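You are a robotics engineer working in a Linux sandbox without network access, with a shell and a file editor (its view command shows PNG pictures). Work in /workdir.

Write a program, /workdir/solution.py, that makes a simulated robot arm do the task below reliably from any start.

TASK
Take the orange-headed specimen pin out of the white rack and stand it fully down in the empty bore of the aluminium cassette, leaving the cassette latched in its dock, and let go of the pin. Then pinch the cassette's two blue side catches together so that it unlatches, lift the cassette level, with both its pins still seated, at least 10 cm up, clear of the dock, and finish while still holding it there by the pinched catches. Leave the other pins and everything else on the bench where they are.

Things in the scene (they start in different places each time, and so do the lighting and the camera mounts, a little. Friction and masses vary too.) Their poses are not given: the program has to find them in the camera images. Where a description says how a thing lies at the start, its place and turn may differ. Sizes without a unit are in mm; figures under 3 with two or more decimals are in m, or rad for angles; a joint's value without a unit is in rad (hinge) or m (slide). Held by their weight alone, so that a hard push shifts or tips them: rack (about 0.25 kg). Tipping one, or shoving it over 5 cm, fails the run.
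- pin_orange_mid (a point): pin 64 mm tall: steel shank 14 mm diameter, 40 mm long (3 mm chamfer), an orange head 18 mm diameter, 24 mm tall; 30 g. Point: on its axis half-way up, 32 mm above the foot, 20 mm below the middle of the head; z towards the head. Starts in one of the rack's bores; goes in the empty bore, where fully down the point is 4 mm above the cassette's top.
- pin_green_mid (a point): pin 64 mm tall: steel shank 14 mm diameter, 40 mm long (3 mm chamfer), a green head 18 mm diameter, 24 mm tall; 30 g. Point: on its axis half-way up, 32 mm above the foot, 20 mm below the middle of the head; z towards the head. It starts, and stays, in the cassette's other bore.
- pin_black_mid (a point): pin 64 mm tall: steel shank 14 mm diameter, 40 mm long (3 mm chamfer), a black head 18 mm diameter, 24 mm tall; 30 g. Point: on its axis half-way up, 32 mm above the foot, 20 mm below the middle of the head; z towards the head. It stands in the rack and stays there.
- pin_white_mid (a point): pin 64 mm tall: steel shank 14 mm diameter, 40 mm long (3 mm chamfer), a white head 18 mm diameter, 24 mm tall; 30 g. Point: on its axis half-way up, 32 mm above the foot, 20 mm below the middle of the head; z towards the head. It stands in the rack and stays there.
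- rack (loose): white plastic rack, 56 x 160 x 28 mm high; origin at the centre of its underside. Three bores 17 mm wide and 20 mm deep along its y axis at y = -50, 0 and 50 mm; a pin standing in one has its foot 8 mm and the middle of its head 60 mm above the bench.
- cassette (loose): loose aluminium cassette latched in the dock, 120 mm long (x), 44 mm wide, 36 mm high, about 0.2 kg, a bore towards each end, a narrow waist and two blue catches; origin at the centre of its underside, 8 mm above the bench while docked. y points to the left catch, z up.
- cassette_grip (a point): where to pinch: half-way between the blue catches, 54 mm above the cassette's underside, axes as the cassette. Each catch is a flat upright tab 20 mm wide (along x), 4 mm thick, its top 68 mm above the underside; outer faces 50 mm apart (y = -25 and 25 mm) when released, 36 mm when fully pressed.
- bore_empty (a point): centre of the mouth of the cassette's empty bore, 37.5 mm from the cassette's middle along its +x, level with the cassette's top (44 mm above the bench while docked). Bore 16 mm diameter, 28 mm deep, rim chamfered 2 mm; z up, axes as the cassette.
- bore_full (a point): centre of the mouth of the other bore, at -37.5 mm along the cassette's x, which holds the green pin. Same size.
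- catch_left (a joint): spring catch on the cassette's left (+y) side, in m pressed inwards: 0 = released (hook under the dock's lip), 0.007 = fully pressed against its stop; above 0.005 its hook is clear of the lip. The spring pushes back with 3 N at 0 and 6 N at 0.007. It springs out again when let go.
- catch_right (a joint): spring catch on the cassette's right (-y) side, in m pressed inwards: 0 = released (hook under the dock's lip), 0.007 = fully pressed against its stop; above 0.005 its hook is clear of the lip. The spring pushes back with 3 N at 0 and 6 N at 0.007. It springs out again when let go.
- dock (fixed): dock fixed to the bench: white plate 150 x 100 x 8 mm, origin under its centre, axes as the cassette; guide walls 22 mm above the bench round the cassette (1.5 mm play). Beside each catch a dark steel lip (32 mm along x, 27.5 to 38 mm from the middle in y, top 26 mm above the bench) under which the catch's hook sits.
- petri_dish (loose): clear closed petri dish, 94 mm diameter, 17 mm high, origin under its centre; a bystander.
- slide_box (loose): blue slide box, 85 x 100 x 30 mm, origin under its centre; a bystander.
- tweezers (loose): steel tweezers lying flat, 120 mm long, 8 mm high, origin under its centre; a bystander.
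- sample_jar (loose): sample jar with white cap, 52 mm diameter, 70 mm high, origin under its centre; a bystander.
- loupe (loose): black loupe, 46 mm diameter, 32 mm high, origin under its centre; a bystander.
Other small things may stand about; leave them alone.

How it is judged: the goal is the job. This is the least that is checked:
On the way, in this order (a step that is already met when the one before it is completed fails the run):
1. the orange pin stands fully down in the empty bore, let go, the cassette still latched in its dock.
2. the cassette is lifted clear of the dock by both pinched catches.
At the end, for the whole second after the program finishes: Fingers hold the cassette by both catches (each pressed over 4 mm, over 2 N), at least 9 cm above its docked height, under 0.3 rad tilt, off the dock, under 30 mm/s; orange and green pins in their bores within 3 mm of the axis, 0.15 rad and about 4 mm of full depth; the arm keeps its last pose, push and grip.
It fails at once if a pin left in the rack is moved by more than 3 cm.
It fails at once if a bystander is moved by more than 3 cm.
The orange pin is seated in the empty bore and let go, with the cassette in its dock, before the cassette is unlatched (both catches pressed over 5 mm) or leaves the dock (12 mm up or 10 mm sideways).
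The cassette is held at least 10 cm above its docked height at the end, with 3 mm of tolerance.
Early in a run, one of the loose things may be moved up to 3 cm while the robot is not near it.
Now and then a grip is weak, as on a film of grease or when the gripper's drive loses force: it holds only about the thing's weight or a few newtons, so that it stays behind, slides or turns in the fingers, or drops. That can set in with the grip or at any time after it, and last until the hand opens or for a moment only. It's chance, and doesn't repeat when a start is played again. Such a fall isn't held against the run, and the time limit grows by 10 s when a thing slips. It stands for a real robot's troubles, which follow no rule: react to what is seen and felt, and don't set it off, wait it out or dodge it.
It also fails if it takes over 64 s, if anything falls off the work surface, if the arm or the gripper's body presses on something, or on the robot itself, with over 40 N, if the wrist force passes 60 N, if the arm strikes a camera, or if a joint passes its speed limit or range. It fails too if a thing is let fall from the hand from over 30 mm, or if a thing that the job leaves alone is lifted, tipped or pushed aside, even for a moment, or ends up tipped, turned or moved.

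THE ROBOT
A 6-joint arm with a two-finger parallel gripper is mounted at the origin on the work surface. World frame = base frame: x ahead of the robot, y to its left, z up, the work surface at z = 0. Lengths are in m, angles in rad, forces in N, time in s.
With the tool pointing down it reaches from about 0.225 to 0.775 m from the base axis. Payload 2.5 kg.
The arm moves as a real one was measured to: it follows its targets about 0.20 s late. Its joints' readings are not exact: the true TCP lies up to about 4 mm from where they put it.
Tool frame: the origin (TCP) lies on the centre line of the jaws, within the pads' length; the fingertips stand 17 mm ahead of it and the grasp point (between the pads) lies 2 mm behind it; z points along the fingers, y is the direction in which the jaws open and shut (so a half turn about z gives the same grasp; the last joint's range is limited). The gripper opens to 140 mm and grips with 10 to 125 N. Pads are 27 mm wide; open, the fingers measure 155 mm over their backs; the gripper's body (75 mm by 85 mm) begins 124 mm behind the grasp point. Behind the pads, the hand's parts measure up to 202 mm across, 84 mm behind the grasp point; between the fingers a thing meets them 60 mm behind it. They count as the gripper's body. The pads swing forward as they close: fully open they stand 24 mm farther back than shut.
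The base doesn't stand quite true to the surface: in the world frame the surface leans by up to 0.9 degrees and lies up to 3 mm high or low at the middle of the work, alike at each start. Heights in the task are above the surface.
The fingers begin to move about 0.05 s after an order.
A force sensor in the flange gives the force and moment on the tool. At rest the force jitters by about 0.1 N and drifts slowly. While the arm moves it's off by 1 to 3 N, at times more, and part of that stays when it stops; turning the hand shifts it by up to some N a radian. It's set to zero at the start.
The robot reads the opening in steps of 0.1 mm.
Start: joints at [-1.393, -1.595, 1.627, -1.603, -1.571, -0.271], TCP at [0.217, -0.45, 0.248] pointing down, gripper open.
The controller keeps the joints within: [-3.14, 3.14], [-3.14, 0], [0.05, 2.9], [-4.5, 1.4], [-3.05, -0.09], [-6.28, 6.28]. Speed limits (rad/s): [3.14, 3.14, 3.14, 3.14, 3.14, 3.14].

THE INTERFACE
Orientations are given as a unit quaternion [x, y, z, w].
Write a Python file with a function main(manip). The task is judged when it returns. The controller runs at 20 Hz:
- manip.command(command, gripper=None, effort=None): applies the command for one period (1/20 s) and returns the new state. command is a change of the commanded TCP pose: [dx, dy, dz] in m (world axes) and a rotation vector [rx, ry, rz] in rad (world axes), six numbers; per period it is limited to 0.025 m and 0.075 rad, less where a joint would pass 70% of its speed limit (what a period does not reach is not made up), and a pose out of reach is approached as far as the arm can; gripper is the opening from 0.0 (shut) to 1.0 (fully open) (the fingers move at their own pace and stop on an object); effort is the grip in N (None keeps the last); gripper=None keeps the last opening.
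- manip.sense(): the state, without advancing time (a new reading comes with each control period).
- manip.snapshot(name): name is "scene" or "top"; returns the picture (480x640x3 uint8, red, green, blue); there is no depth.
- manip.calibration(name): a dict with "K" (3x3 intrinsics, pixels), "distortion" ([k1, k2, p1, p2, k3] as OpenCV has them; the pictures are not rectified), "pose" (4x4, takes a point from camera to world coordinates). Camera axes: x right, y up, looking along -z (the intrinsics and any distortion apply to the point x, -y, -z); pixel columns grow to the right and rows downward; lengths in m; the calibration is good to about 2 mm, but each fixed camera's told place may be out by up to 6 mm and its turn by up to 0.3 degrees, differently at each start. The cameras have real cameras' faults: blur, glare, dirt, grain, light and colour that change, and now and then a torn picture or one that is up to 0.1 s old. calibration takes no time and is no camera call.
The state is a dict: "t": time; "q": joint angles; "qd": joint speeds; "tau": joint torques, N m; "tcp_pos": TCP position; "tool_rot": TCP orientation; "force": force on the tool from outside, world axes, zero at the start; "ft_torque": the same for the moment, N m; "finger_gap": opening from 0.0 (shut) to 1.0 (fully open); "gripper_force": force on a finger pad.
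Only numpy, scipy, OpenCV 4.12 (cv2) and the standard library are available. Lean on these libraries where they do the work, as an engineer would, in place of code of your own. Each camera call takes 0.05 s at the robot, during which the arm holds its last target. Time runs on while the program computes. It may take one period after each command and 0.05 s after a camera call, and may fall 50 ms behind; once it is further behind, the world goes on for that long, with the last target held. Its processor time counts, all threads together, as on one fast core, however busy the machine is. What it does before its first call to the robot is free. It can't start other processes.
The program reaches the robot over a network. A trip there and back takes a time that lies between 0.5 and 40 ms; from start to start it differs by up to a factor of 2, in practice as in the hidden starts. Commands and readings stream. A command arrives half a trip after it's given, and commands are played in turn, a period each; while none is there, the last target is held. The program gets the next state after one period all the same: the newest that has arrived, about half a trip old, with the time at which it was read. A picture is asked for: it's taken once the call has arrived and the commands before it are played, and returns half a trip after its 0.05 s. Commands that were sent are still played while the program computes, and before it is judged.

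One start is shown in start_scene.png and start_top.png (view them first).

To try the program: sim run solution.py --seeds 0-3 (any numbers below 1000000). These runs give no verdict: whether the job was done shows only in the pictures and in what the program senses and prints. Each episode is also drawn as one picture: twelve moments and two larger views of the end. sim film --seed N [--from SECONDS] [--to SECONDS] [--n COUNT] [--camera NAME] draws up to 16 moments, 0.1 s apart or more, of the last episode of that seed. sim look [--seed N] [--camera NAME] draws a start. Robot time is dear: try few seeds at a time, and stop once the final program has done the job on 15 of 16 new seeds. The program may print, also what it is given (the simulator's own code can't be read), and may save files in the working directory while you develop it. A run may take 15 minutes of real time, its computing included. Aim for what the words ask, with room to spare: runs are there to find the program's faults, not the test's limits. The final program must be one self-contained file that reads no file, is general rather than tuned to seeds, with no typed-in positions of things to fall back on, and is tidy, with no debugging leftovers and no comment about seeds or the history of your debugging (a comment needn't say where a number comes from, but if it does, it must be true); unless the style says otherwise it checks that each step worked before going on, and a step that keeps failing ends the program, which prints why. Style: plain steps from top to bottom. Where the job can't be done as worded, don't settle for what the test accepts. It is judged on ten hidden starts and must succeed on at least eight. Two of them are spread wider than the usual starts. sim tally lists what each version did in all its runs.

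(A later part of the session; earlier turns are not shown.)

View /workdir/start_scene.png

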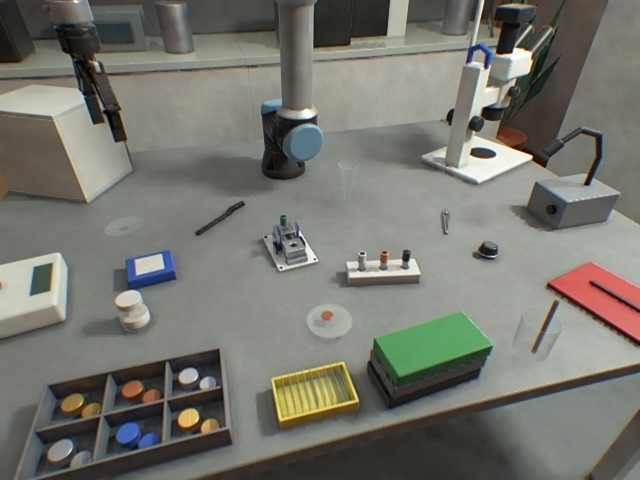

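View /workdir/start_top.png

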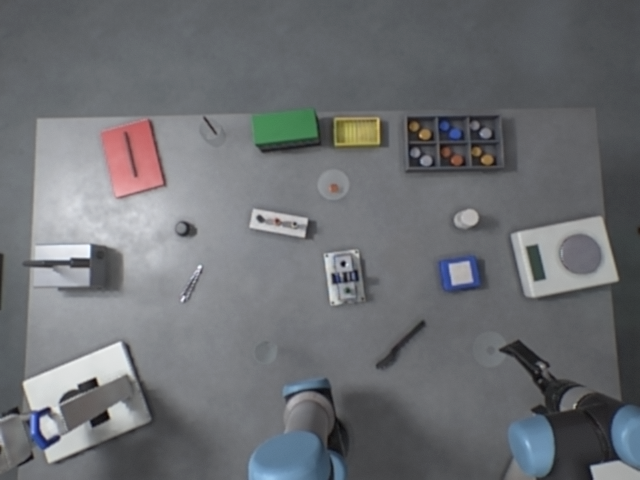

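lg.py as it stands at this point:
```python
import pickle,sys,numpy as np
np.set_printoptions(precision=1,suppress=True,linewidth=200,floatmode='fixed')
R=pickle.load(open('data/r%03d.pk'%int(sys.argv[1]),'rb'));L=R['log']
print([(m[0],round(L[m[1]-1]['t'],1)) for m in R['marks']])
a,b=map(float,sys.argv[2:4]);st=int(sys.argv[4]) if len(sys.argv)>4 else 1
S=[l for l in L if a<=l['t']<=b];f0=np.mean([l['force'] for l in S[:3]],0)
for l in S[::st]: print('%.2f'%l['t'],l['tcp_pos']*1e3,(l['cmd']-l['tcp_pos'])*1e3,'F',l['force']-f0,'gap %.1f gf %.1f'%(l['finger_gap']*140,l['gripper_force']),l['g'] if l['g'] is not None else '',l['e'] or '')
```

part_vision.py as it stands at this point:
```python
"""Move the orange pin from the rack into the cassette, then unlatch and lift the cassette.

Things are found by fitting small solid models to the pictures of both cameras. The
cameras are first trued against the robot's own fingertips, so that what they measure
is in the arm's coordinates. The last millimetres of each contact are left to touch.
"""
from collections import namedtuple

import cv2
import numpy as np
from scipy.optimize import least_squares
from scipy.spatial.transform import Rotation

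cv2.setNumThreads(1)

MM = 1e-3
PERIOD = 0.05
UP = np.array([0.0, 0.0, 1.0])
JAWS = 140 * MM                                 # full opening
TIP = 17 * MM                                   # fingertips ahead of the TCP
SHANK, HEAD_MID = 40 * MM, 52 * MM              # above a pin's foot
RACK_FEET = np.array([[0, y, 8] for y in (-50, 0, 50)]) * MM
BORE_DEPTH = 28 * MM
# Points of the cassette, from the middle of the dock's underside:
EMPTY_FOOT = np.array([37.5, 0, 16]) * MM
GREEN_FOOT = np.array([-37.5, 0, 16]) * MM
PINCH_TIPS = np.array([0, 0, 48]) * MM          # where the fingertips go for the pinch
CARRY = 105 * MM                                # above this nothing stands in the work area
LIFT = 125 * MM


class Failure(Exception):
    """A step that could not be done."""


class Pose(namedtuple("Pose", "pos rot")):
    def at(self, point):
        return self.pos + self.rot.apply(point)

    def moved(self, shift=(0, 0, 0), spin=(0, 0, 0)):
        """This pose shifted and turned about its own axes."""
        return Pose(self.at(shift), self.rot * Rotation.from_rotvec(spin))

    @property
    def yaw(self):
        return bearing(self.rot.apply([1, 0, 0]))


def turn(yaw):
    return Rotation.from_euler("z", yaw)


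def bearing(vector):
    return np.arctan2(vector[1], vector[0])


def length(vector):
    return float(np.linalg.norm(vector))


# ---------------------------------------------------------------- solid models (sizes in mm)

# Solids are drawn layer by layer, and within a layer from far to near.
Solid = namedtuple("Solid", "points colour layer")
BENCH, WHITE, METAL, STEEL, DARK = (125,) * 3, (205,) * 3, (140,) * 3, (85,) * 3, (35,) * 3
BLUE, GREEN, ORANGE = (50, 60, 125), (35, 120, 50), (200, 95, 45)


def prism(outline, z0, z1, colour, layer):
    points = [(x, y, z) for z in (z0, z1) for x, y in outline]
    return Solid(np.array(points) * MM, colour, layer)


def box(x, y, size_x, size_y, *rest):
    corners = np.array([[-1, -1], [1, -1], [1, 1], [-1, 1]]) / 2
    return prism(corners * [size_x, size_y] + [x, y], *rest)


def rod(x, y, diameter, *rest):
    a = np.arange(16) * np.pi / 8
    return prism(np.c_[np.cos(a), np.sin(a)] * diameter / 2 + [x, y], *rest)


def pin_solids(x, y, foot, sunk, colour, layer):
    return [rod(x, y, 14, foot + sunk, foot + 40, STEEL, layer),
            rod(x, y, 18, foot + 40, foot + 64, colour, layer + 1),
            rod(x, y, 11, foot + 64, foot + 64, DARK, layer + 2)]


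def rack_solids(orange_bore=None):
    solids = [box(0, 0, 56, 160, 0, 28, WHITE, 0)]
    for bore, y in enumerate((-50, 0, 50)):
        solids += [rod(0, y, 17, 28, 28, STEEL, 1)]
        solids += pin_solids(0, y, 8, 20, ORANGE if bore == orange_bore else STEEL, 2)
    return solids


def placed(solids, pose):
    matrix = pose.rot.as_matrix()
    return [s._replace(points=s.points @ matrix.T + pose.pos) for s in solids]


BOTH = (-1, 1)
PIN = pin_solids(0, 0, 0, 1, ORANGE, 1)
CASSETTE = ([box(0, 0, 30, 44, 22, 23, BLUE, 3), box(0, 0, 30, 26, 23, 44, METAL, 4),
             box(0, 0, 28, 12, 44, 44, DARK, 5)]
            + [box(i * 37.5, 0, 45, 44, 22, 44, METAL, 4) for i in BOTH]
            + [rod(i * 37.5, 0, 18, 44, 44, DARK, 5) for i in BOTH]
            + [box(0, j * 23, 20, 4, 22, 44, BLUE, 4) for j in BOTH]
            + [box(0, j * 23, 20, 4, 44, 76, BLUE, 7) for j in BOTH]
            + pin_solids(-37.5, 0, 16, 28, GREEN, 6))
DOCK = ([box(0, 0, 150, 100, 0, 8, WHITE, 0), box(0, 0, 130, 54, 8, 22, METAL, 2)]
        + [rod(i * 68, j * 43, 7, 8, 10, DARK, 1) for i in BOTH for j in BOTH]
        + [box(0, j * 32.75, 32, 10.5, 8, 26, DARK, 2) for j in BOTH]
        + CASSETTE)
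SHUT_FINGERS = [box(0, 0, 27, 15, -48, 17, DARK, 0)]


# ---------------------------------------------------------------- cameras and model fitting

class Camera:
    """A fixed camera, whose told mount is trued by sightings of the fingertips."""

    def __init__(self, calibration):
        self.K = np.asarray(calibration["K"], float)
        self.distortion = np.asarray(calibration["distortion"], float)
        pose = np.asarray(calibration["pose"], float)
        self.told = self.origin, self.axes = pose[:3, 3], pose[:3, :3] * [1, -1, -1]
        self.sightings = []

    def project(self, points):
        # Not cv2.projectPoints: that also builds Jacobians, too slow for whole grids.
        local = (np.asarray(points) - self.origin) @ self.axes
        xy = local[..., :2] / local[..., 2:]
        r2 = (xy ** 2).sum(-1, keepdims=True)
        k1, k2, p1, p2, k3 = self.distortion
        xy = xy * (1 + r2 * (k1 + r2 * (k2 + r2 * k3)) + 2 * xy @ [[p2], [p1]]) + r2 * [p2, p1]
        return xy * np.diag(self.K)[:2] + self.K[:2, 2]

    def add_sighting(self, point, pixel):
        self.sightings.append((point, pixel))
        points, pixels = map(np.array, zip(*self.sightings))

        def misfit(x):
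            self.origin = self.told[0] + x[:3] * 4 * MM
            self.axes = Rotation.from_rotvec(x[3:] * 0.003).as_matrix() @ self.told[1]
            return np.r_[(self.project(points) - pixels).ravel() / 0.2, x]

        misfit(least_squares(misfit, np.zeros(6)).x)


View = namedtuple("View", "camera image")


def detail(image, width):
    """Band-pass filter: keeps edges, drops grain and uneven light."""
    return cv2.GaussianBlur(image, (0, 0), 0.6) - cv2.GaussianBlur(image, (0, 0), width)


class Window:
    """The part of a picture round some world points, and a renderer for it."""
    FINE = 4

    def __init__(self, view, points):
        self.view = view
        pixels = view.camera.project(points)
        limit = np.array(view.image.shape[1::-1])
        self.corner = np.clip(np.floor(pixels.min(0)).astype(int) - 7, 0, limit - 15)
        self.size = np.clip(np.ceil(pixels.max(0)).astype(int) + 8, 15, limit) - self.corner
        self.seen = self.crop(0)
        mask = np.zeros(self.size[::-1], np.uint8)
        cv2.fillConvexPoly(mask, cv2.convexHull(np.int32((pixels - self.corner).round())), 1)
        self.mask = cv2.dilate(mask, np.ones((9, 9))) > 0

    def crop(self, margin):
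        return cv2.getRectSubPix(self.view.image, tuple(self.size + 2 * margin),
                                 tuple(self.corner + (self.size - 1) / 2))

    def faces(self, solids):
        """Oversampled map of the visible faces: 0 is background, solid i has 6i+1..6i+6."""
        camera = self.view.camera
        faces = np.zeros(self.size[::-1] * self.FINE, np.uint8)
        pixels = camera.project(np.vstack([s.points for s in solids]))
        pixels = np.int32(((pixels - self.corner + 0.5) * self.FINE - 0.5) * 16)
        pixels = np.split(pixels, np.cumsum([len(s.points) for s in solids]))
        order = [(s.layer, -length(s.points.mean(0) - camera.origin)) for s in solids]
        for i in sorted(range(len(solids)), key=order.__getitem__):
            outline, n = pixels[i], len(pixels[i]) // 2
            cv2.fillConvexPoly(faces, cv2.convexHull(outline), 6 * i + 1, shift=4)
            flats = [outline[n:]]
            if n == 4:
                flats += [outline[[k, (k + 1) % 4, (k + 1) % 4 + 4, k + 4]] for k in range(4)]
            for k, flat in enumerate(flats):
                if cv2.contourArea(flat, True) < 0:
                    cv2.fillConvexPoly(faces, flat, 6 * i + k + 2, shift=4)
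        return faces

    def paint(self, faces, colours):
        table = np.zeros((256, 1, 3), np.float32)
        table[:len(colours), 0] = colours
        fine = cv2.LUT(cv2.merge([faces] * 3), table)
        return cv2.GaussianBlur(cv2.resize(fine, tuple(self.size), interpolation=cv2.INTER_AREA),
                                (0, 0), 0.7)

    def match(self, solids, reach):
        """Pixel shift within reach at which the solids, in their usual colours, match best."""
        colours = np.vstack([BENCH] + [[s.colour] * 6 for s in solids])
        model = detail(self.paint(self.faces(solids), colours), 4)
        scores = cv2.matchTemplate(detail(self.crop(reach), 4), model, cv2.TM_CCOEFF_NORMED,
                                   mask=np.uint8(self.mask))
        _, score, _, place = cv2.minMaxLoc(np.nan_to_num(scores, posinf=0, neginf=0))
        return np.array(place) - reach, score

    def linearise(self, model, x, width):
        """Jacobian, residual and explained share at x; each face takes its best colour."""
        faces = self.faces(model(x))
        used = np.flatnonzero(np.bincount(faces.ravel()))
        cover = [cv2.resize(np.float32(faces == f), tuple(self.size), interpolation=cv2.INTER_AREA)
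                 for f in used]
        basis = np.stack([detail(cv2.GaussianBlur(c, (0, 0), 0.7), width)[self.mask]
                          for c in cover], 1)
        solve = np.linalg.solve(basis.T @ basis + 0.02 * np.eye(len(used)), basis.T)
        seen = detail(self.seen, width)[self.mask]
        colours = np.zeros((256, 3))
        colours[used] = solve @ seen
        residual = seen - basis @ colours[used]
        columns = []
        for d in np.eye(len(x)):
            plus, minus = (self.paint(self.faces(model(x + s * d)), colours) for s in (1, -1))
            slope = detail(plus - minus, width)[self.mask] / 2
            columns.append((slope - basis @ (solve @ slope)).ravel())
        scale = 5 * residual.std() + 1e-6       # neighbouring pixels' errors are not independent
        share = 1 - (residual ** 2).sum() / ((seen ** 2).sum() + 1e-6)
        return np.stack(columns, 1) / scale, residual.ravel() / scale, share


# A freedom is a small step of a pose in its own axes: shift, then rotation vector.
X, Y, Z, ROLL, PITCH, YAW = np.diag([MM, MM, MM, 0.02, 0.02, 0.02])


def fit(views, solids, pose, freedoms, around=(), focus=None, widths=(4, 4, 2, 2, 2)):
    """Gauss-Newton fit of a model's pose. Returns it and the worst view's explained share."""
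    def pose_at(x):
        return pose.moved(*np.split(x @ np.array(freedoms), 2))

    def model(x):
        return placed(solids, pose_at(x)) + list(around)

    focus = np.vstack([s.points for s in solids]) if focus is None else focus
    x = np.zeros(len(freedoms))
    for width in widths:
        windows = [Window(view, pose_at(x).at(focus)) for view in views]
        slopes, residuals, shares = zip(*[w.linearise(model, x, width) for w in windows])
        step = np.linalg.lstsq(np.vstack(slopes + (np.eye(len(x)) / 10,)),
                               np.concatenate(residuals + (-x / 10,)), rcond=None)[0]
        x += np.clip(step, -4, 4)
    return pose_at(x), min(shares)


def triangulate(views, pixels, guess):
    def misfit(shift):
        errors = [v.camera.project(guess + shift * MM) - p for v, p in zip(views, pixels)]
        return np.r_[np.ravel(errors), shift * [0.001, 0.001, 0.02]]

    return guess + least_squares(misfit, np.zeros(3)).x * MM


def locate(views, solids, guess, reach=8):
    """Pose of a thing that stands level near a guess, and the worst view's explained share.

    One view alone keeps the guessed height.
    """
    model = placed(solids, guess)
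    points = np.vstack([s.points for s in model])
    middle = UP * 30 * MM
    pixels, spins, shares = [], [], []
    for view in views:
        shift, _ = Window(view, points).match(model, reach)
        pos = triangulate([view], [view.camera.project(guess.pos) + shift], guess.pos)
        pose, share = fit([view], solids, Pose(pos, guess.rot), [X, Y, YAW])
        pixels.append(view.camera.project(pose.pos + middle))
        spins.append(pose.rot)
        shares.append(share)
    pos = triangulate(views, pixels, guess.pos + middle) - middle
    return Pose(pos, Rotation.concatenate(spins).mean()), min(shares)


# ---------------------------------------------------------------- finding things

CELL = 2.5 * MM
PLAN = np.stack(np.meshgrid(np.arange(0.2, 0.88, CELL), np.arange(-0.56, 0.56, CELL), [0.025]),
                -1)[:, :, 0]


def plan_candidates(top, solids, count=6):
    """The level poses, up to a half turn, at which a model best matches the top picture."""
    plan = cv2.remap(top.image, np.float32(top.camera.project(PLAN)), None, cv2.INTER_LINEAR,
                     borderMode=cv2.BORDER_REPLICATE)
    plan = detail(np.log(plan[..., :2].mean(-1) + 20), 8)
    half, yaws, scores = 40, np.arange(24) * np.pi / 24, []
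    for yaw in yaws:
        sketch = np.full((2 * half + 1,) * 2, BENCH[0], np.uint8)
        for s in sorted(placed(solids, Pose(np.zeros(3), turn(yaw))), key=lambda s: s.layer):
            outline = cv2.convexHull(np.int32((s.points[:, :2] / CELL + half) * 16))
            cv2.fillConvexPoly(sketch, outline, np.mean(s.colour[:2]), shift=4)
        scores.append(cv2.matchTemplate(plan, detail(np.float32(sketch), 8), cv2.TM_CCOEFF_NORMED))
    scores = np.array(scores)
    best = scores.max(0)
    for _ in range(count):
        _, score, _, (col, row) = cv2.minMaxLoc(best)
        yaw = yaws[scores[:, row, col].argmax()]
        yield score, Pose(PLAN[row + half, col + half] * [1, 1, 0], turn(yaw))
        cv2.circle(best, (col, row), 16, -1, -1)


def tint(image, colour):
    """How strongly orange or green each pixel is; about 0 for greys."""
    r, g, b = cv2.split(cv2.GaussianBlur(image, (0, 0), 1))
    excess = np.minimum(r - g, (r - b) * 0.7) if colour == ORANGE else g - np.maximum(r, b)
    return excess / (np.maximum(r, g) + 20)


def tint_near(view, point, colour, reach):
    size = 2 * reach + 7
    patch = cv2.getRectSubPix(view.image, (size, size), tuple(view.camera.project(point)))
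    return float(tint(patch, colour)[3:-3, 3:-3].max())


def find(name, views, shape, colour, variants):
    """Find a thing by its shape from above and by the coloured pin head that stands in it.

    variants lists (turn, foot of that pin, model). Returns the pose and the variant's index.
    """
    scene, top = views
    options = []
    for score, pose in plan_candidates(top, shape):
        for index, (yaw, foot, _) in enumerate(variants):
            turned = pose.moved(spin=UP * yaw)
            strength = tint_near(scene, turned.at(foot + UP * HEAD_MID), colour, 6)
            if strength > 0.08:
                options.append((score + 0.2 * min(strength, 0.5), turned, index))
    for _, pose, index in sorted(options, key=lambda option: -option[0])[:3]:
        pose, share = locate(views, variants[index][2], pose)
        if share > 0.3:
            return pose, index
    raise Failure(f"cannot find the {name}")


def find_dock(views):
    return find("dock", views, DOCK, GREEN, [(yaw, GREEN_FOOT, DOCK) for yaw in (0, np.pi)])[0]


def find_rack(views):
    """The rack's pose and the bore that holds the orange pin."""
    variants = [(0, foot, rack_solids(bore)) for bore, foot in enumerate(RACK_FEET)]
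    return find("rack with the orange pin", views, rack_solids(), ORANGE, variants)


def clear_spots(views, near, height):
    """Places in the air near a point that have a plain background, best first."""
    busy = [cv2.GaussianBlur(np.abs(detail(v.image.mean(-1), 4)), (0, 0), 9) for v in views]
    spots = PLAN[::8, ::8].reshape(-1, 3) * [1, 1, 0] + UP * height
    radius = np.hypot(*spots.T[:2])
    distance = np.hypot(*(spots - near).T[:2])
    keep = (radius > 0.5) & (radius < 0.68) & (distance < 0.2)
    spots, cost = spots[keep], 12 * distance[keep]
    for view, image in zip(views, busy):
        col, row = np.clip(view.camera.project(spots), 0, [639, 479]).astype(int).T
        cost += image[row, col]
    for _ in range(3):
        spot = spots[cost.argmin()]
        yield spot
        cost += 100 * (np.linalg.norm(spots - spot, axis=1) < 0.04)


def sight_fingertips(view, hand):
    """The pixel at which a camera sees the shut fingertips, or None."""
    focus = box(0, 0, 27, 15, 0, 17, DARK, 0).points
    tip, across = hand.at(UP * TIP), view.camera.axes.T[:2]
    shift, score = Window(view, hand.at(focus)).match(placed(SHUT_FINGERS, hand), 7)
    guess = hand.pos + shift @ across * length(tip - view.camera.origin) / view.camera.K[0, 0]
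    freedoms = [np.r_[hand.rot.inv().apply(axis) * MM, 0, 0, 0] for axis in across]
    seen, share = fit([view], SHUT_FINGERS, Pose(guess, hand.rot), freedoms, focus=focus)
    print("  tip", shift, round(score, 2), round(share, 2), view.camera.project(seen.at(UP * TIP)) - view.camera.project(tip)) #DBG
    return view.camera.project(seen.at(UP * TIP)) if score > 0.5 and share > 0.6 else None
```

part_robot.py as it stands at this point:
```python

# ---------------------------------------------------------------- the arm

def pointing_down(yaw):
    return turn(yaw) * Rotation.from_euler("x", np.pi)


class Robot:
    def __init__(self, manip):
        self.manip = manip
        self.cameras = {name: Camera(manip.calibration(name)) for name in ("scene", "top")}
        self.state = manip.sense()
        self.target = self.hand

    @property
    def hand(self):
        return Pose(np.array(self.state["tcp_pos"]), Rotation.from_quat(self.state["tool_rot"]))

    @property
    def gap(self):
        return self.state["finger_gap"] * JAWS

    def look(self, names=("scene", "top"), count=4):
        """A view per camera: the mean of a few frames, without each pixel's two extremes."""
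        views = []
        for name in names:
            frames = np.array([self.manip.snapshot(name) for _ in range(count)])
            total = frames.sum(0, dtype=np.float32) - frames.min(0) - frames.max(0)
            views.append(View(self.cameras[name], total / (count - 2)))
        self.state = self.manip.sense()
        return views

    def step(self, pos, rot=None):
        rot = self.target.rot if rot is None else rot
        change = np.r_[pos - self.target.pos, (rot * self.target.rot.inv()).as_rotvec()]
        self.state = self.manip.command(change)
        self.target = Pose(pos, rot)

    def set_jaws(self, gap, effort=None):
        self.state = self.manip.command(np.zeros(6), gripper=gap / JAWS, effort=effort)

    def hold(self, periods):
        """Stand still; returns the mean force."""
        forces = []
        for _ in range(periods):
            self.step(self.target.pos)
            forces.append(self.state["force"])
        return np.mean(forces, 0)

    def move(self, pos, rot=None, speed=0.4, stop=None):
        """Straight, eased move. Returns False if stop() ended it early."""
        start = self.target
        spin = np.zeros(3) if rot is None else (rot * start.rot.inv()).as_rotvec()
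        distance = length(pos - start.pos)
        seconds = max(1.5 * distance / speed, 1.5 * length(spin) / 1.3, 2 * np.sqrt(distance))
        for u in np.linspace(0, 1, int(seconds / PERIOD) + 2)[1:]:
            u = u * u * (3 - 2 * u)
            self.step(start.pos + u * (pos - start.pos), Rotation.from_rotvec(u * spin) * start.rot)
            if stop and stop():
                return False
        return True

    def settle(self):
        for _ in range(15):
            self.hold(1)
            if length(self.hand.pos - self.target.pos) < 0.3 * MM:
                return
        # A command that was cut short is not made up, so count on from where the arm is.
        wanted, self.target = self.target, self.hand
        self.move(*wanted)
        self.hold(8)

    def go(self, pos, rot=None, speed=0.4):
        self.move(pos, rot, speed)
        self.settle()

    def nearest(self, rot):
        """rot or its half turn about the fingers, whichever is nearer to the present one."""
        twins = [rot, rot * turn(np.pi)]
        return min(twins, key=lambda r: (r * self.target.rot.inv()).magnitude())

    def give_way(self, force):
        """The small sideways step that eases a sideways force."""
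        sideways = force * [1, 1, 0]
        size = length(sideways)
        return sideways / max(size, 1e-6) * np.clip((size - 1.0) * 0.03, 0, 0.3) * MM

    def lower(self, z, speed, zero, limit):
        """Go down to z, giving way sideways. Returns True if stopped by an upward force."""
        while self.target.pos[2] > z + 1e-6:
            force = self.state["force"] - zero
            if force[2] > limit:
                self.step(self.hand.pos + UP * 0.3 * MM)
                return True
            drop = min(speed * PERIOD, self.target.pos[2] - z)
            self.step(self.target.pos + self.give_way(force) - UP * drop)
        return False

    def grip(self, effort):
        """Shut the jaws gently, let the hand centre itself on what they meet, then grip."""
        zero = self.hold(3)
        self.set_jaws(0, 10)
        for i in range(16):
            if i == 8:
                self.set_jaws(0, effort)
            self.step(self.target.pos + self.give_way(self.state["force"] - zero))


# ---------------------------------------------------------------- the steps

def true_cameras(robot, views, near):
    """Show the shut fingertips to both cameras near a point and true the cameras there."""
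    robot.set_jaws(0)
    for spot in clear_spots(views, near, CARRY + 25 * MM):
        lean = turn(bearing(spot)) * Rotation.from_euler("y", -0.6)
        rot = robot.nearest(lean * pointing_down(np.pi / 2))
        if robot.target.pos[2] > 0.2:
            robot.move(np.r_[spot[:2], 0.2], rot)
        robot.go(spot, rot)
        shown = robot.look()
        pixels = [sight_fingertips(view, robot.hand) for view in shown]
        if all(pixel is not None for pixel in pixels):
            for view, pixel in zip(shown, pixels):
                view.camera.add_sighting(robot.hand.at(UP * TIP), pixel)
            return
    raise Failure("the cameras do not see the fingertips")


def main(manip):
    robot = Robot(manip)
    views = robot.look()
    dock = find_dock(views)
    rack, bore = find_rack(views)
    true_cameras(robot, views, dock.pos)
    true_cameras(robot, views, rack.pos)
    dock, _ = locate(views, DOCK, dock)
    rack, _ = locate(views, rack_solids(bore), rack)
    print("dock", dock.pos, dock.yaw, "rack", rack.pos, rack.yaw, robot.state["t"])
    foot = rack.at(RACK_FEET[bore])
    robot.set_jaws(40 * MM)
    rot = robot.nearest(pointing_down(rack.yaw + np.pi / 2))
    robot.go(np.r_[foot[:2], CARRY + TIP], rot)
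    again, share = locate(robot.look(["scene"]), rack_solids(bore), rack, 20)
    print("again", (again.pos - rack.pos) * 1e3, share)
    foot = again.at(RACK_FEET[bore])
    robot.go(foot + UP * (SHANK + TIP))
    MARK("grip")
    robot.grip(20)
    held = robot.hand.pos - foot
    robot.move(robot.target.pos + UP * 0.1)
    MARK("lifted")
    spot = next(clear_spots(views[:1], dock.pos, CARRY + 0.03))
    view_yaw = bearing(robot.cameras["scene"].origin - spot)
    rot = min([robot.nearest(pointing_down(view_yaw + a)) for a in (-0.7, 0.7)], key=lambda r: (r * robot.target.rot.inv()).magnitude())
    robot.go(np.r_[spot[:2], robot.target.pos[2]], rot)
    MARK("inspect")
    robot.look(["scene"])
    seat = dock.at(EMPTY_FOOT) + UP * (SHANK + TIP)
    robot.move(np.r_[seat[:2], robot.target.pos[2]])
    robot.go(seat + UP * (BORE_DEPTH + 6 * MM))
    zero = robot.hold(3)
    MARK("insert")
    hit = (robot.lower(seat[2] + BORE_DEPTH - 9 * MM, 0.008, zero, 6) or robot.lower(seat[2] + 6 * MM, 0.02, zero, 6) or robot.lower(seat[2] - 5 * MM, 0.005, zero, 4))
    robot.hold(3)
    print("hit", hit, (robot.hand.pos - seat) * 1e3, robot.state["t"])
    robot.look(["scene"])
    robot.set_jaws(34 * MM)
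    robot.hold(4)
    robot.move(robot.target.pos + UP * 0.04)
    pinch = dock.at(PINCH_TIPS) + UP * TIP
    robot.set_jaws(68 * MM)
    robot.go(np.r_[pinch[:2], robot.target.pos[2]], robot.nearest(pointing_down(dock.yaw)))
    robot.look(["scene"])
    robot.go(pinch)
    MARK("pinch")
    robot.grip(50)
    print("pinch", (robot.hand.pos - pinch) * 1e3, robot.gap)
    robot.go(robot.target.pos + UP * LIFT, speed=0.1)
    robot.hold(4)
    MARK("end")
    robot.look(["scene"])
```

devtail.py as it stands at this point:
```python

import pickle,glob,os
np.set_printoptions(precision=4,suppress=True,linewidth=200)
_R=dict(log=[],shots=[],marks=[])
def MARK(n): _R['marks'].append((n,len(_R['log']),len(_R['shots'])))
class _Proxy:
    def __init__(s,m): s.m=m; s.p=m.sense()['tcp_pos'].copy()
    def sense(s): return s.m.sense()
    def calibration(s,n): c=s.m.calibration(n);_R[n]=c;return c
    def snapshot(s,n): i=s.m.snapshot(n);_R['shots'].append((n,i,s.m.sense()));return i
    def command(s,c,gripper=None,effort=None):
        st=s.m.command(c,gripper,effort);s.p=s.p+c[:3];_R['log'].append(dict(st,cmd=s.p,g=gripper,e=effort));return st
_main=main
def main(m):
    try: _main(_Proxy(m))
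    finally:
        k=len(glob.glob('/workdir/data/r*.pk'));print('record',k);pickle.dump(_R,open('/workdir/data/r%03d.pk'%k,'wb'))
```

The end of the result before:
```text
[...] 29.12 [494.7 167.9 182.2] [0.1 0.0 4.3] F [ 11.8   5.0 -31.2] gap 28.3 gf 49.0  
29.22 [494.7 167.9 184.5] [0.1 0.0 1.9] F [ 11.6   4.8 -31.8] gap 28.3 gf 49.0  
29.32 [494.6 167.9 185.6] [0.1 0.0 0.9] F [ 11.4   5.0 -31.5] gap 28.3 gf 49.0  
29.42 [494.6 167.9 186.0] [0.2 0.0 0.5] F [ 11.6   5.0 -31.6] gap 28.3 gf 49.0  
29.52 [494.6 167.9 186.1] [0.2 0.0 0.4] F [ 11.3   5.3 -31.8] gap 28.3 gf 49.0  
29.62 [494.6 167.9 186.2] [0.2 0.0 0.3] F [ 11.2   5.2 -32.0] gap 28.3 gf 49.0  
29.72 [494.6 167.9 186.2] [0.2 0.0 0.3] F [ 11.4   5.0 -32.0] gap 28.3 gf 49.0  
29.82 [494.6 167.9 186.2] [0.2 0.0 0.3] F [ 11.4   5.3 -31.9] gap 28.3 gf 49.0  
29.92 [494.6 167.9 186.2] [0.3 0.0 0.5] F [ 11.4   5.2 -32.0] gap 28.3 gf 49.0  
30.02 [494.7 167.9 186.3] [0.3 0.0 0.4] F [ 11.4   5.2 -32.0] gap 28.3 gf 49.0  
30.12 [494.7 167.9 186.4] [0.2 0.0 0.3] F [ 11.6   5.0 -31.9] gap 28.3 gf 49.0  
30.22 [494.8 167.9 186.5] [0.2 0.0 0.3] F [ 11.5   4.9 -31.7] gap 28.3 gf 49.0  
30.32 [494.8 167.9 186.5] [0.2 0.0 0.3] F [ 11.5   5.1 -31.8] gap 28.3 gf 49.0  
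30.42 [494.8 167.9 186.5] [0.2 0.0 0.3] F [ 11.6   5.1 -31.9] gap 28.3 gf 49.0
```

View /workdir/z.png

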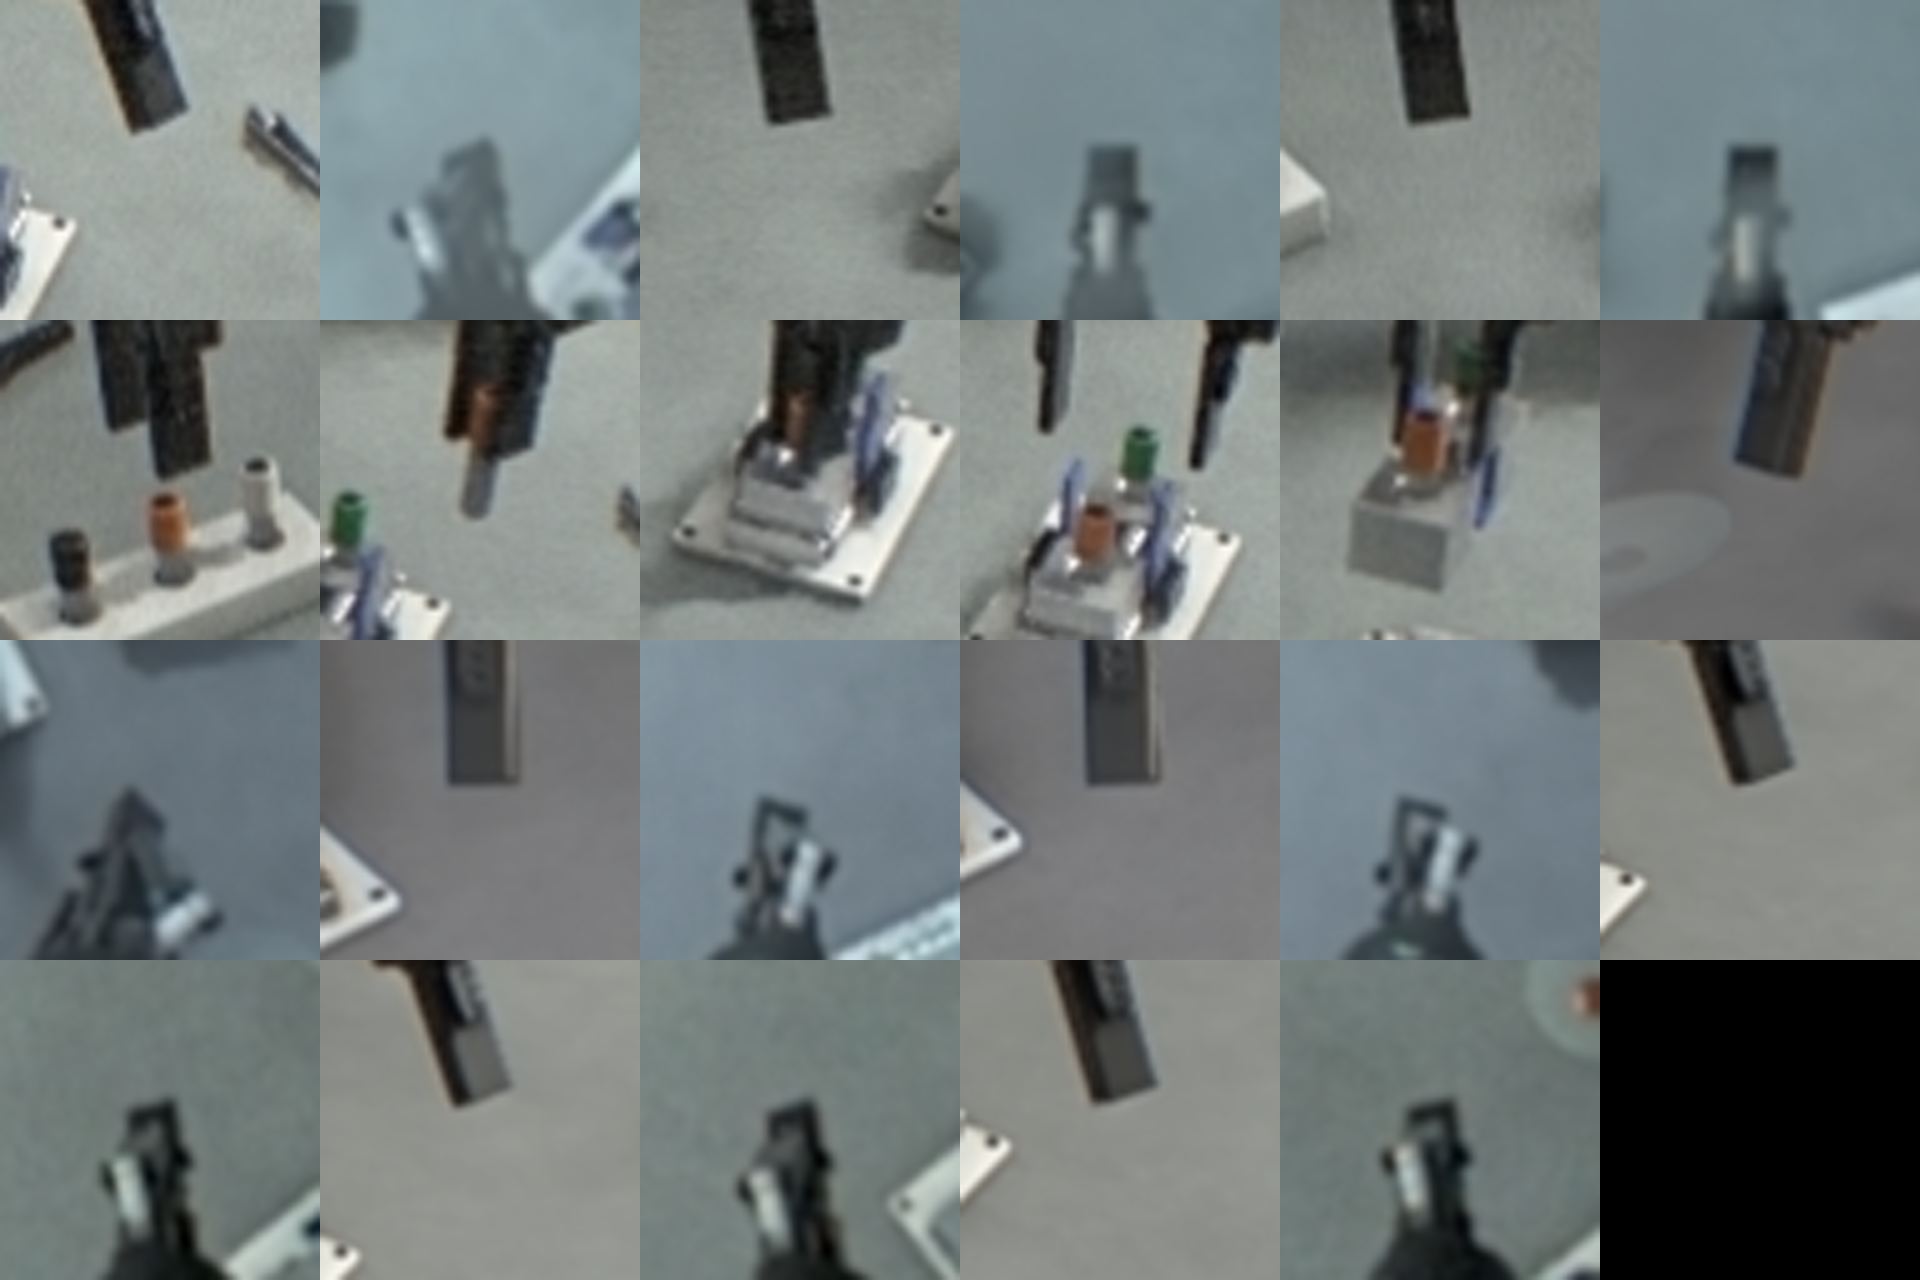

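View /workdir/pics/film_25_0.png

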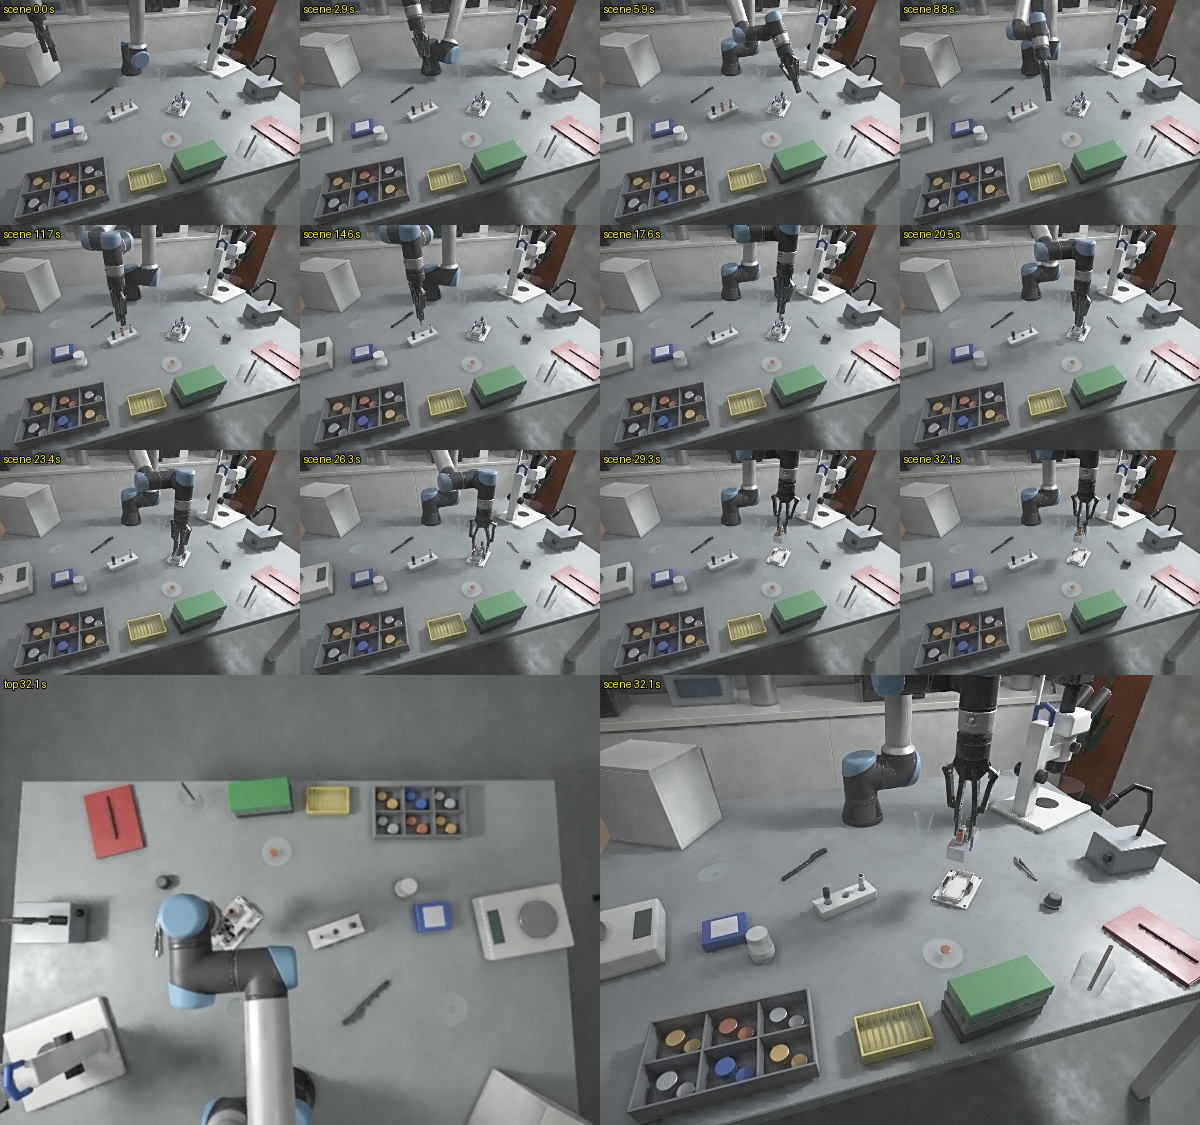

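```bash
cd /workdir; python3 lg.py 3 25.9 26.9
```

```text
[('grip', 12.8), ('lifted', 14.5), ('inspect', 16.5), ('insert', 18.6), ('pinch', 26.1), ('end', 30.5)]
25.92 [497.1 169.0  63.2] [ 0.1  0.0 -1.7] F [ 0.1  0.1 -0.4] gap 67.9 gf 0.0  
25.97 [497.2 169.0  62.5] [ 0.0  0.0 -1.1] F [-0.1 -0.1  0.2] gap 67.9 gf 0.0  
26.02 [497.2 169.0  62.1] [ 0.0  0.0 -0.6] F [-0.0 -0.0  0.2] gap 67.9 gf 0.0  
26.07 [497.2 169.0  61.9] [ 0.0 -0.0 -0.4] F [ 0.1 -0.1  0.5] gap 67.9 gf 0.0  
26.12 [497.2 169.0  61.7] [ 0.0 -0.0 -0.2] F [ 0.1 -0.1  0.3] gap 67.9 gf 0.0  
26.17 [497.2 169.0  61.6] [ 0.0 -0.0 -0.1] F [0.0 0.0 0.2] gap 67.9 gf 0.0  
26.22 [497.2 169.0  61.6] [ 0.0 -0.0 -0.1] F [-0.1 -0.0 -0.0] gap 67.9 gf 0.0  
26.27 [497.2 169.0  61.5] [-0.0 -0.0 -0.1] F [ 0.0 -0.2  0.1] gap 67.9 gf 0.0  
26.32 [497.2 169.0  61.5] [ 0.0 -0.0 -0.0] F [ 0.0 -0.2  0.0] gap 67.9 gf 0.0 0.0 10
26.37 [497.2 169.0  61.5] [-0.0 -0.0 -0.0] F [ 0.0 -0.2  0.1] gap 65.7 gf 0.0  
26.42 [497.2 169.0  61.5] [-0.0 -0.0 -0.0] F [ 0.1 -0.2 -0.1] gap 53.9 gf 0.0  
26.47 [497.3 169.0  61.6] [-0.1  0.0 -0.2] F [-1.0  0.2  8.7] gap 41.7 gf 4.9  
26.52 [497.3 168.8  62.0] [-0.1  0.2 -0.5] F [-7.3 -2.7 13.1] gap 36.2 gf 9.0  
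26.57 [497.2 168.7  62.0] [-0.2  0.2 -0.5] F [-6.6 -3.1 12.7] gap 35.9 gf 9.1  
26.62 [497.2 168.7  62.0] [-0.4  0.2 -0.5] F [-6.4 -3.0 12.4] gap 35.8 gf 9.1  
26.67 [497.2 168.7  62.0] [-0.5  0.1 -0.5] F [-6.2 -3.0 12.4] gap 35.8 gf 9.1  
26.72 [497.1 168.6  62.0] [-0.6  0.1 -0.5] F [-6.0 -3.2 12.2] gap 35.6 gf 9.1  
26.77 [497.2 168.4  62.2] [-0.7  0.3 -0.7] F [-18.9  -7.2  64.2] gap 30.4 gf 48.0 0.0 50
26.82 [497.1 168.3  62.9] [-0.9  0.3 -1.4] F [-12.4  -5.4  29.1] gap 29.4 gf 48.5  
26.87 [497.1 168.3  62.9] [-1.1  0.2 -1.4] F [-11.6  -5.2  27.8] gap 29.4 gf 48.3
```

```bash
cd /workdir; python3 - <<'E'
s=open('part_vision.py').read()
s=s.replace("focus = box(0, 0, 27, 15, 0, 17, DARK, 0).points","focus = box(13 * np.sign(hand.rot.apply([1, 0, 0])[2]), 0, 1, 15, 3, 17, DARK, 0).points")
s=s.replace("keep = (radius > 0.5) & (radius < 0.68)","keep = (spots[:, 0] > 0.51) & (radius < 0.7)")
open('part_vision.py','w').write(s)
s=open('part_robot.py').read()
s=s.replace('''        lean = turn(bearing(spot)) * Rotation.from_euler("y", -0.6)
        rot = robot.nearest(lean * pointing_down(np.pi / 2))
''','''        rot = robot.nearest(Rotation.from_euler("y", -0.8) * pointing_down(0))
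''')
a=s.index("    def give_way");b=s.index("    def lower")
s=s[:a]+'''    @staticmethod
    def give_way(force):
        """The small step that eases a force."""
        size = length(force)
        return force / max(size, 1e-6) * np.clip((size - 1.0) * 0.03, 0, 0.3) * MM

'''+s[b:]
s=s.replace("self.give_way(force) - UP","self.give_way(force * [1, 1, 0]) - UP")
a=s.index("    def grip");b=s.index("# ------",a)
s=s[:a]+'''    def grip(self, touch, width, effort):
        """Close slowly from about a gap of touch to width, then build up the grip.

        The hand gives way meanwhile, which centres it and makes up for the pads' swing.
        """
        zero = self.hold(3)
        closing = [(gap, 10) for gap in np.arange(touch + 6 * MM, width - 6 * MM, -1.5 * MM)]
        firming = [(0, e) for e in np.linspace(10, effort, 8)] + [(0, effort)] * 4
        for gap, newtons in closing + firming:
            self.step(self.target.pos + self.give_way(self.state["force"] - zero),
                      gripper=gap / JAWS, effort=newtons)


'''+s[b:]
s=s.replace("def step(self, pos, rot=None):","def step(self, pos, rot=None, **jaws):").replace("command(change)","command(change, **jaws)")
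s=s.replace("robot.grip(20)","robot.grip(18*MM,18*MM,20)").replace("robot.grip(50)","robot.grip(50*MM,36*MM,25)")
open('part_robot.py','w').write(s)
s=open('devtail.py').read()
s=s.replace("k=len(glob.glob('/workdir/data/r*.pk'));","k=max(int(f[-6:-3]) for f in glob.glob('/workdir/data/r[0-9]*.pk'))+1;")
open('devtail.py','w').write(s)
E
cat part_vision.py part_robot.py devtail.py > dev.py; sim run dev.py --seeds 1-8
```

```text
seed 1: ran (31.52 s, 0.8 s of it while the program computed)
  peaks (forces smoothed over 0.04 s; joint_speed as a share of its limit): {'wrist_N': 11.31, 'joint_speed': 0.43}
  printed:
      tip [1 1] 0.87 0.68 [1.2414 0.5762]
      tip [-4  2] 0.92 0.94 [-4.0541  1.8189]
      tip [0 0] 0.67 0.86 [-0.1572 -0.2525]
      tip [0 0] 0.97 0.95 [0.028  0.2283]
    dock [ 0.4682 -0.2981  0.0012] 0.4188491122059897 rack [ 0.6237  0.2835 -0.0022] -0.011206107022201664 6.7417
    again [-0.2478 -0.3689 -0.0001] 0.6701166024931002
    hit True [ 0.0868 -0.1526  1.353 ] 21.05
    pinch [-0.4041  0.4842  1.9469] 0.032184
    record 5
seed 2: ran (30.83 s, 0.88 s of it while the program computed)
  peaks (forces smoothed over 0.04 s; joint_speed as a share of its limit): {'wrist_N': 10.59, 'joint_speed': 0.38}
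  printed:
      tip [ 2 -1] 0.75 0.7 [ 2.0396 -2.0235]
      tip [-1 -2] 0.92 0.93 [-1.0492 -1.923 ]
      tip [0 1] 0.87 0.75 [-0.8306  1.3342]
      tip [1 0] 0.86 0.88 [ 0.0636 -0.3698]
    dock [ 0.4969  0.0557 -0.0029] -0.8809116240699347 rack [ 0.6571 -0.1261  0.0007] -0.029585285385225205 7.9333
    again [ 0.2518  0.7785 -0.0004] 0.6757912962914743
    hit True [0.1335 0.0349 3.3034] 21.3417
    pinch [-0.3015  0.2172  2.0347] 0.032333
    record 4
seed 3: ran (30.5 s, 1.01 s of it while the program computed)
  peaks (forces smoothed over 0.04 s; joint_speed as a share of its limit): {'wrist_N': 7.44, 'joint_speed': 0.48}
  printed:
      tip [ 1 -1] 0.95 0.88 [ 0.9103 -0.8929]
      tip [1 0] 0.89 0.91 [ 0.9499 -0.0187]
      tip [0 0] 0.84 0.78 [-0.2422  0.0773]
      tip [-1  1] 0.94 0.89 [-0.3455  0.5966]
    dock [ 0.5678 -0.1177 -0.0033] 0.28306117867379293 rack [ 0.5349  0.0494 -0.0023] 2.4989276207632214 7.3583
    again [-0.0057 -0.2485 -0.0003] 0.6596596761044717
    hit False [-0.0151  0.0062 -4.613 ] 21.1917
    pinch [-0.2126 -0.048   1.9321] 0.032482
    record 7
seed 4: ran (31.09 s, 0.89 s of it while the program computed)
  peaks (forces smoothed over 0.04 s; joint_speed as a share of its limit): {'wrist_N': 7.76, 'joint_speed': 0.55}
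  printed:
      tip [ 0 -4] 0.88 0.7 [ 0.4828 -4.1018]
      tip [-1  2] 0.93 0.94 [-0.2301  2.0352]
      tip [0 1] 0.92 0.76 [-0.5809  0.3284]
      tip [0 0] 0.88 0.86 [-0.6562 -0.1262]
    dock [ 0.5216  0.2233 -0.004 ] -0.6659521359296059 rack [ 0.4886 -0.2135 -0.0014] 2.69820294966199 7.0833
    again [-0.0419  0.0563  0.0001] 0.6262032926008563
    hit True [ 0.1419  0.0525 -0.2469] 20.6833
    pinch [-0.2129  0.0109  2.0637] 0.032184
    record 6
seed 5: ran (31.61 s, 0.84 s of it while the program computed)
  peaks (forces smoothed over 0.04 s; joint_speed as a share of its limit): {'wrist_N': 56.91, 'joint_speed': 0.38}
  printed:
      tip [-2 -1] 0.69 0.5 [-1.1702 -1.8093]
      tip [0 1] 0.92 0.91 [-0.8925  1.0345]
      tip [-1 -1] 0.77 0.46 [-1.0889 -1.5253]
      tip [0 1] 0.89 0.91 [-0.9115  0.9152]
      tip [ 0 -1] 0.72 0.63 [ 0.4641 -1.9098]
      tip [-1  0] 0.94 0.87 [-0.9835  0.699 ]
      tip [-6  2] 0.59 0.64 [-5.912   2.2418]
      tip [0 0] 0.96 0.92 [0.3956 0.0902]
    dock [ 0.5464 -0.1418 -0.0076] -0.18256088424824019 rack [ 0.5729  0.1198 -0.0001] 2.909988934452813 10.45
    again [0.5615 2.6378 0.0022] 0.47685864667063116
    hit True [ 2.0015 -0.3966 35.5885] 21.1417
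    pinch [-0.1687  1.0271  1.9586] 0.033077999999999996
    record 10
seed 6: ran (31.12 s, 0.78 s of it while the program computed)
  peaks (forces smoothed over 0.04 s; joint_speed as a share of its limit): {'wrist_N': 10.82, 'joint_speed': 0.43}
  printed:
      tip [ 1 -2] 0.89 0.84 [ 0.7662 -1.6119]
      tip [-1  2] 0.91 0.91 [0.0117 2.1411]
      tip [0 1] 0.96 0.9 [-0.2988  0.5284]
      tip [ 1 -1] 0.86 0.87 [-0.0059 -1.2691]
    dock [ 0.485   0.121  -0.0036] -0.2132064580785778 rack [ 0.5115 -0.0764 -0.0012] 2.812985027747549 8.375
    again [-0.0529 -0.0317  0.0001] 0.7065220569399943
    hit True [0.1124 0.0123 2.2785] 21.3583
    pinch [-0.2677  0.0012  2.0016] 0.032333
    record 8
seed 7: ran (31.76 s, 0.87 s of it while the program computed)
  peaks (forces smoothed over 0.04 s; joint_speed as a share of its limit): {'wrist_N': 7.11, 'joint_speed': 0.51}
  printed:
      tip [ 2 -3] 0.91 0.82 [ 1.5712 -3.0562]
      tip [0 1] 0.95 0.95 [0.3034 1.2766]
      tip [0 0] 0.93 0.83 [0.0227 0.1348]
      tip [0 0] 0.93 0.95 [-0.0194  0.1615]
    dock [ 0.638  -0.1128 -0.0021] -0.1679409959237097 rack [ 0.4615  0.2642 -0.0037] 0.31653198381815456 7.0333
    again [-0.0141  0.0663  0.0002] 0.6938611809541553
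    hit False [-0.0105 -0.0013 -4.5506] 21.8917
    pinch [-0.2785  0.217   2.1181] 0.032184
    record 11
seed 8: ran (31.62 s, 0.89 s of it while the program computed)
  peaks (forces smoothed over 0.04 s; joint_speed as a share of its limit): {'wrist_N': 11.2, 'joint_speed': 0.43}
  printed:
      tip [1 2] 0.87 0.76 [1.5671 1.5485]
      tip [0 0] 0.92 0.92 [0.3712 0.2378]
      tip [0 0] 0.94 0.77 [-0.28   -0.1919]
      tip [0 0] 0.92 0.88 [-0.1103 -0.1622]
    dock [ 0.4359  0.1395 -0.0057] -0.054256214739064695 rack [ 0.4628 -0.1564 -0.0014] 3.004430879989705 7.95
    again [ 0.1239  0.2107 -0.0004] 0.6435804998449445
    hit True [ 0.1949 -0.0969  2.2976] 21.6167
    pinch [-0.2913  0.0603  1.9228] 0.032482
    record 9
seed 1 drawn, picture: /workdir/pics/film_33_1.png
seed 2 drawn, picture: /workdir/pics/film_33_2.png
seed 3 drawn, picture: /workdir/pics/film_33_3.png
seed 4 drawn, picture: /workdir/pics/film_33_4.png
seed 5 drawn, picture: /workdir/pics/film_33_5.png
seed 6 drawn, picture: /workdir/pics/film_33_6.png
seed 7 drawn, picture: /workdir/pics/film_33_7.png
seed 8 drawn, picture: /workdir/pics/film_33_8.png
8 run
```

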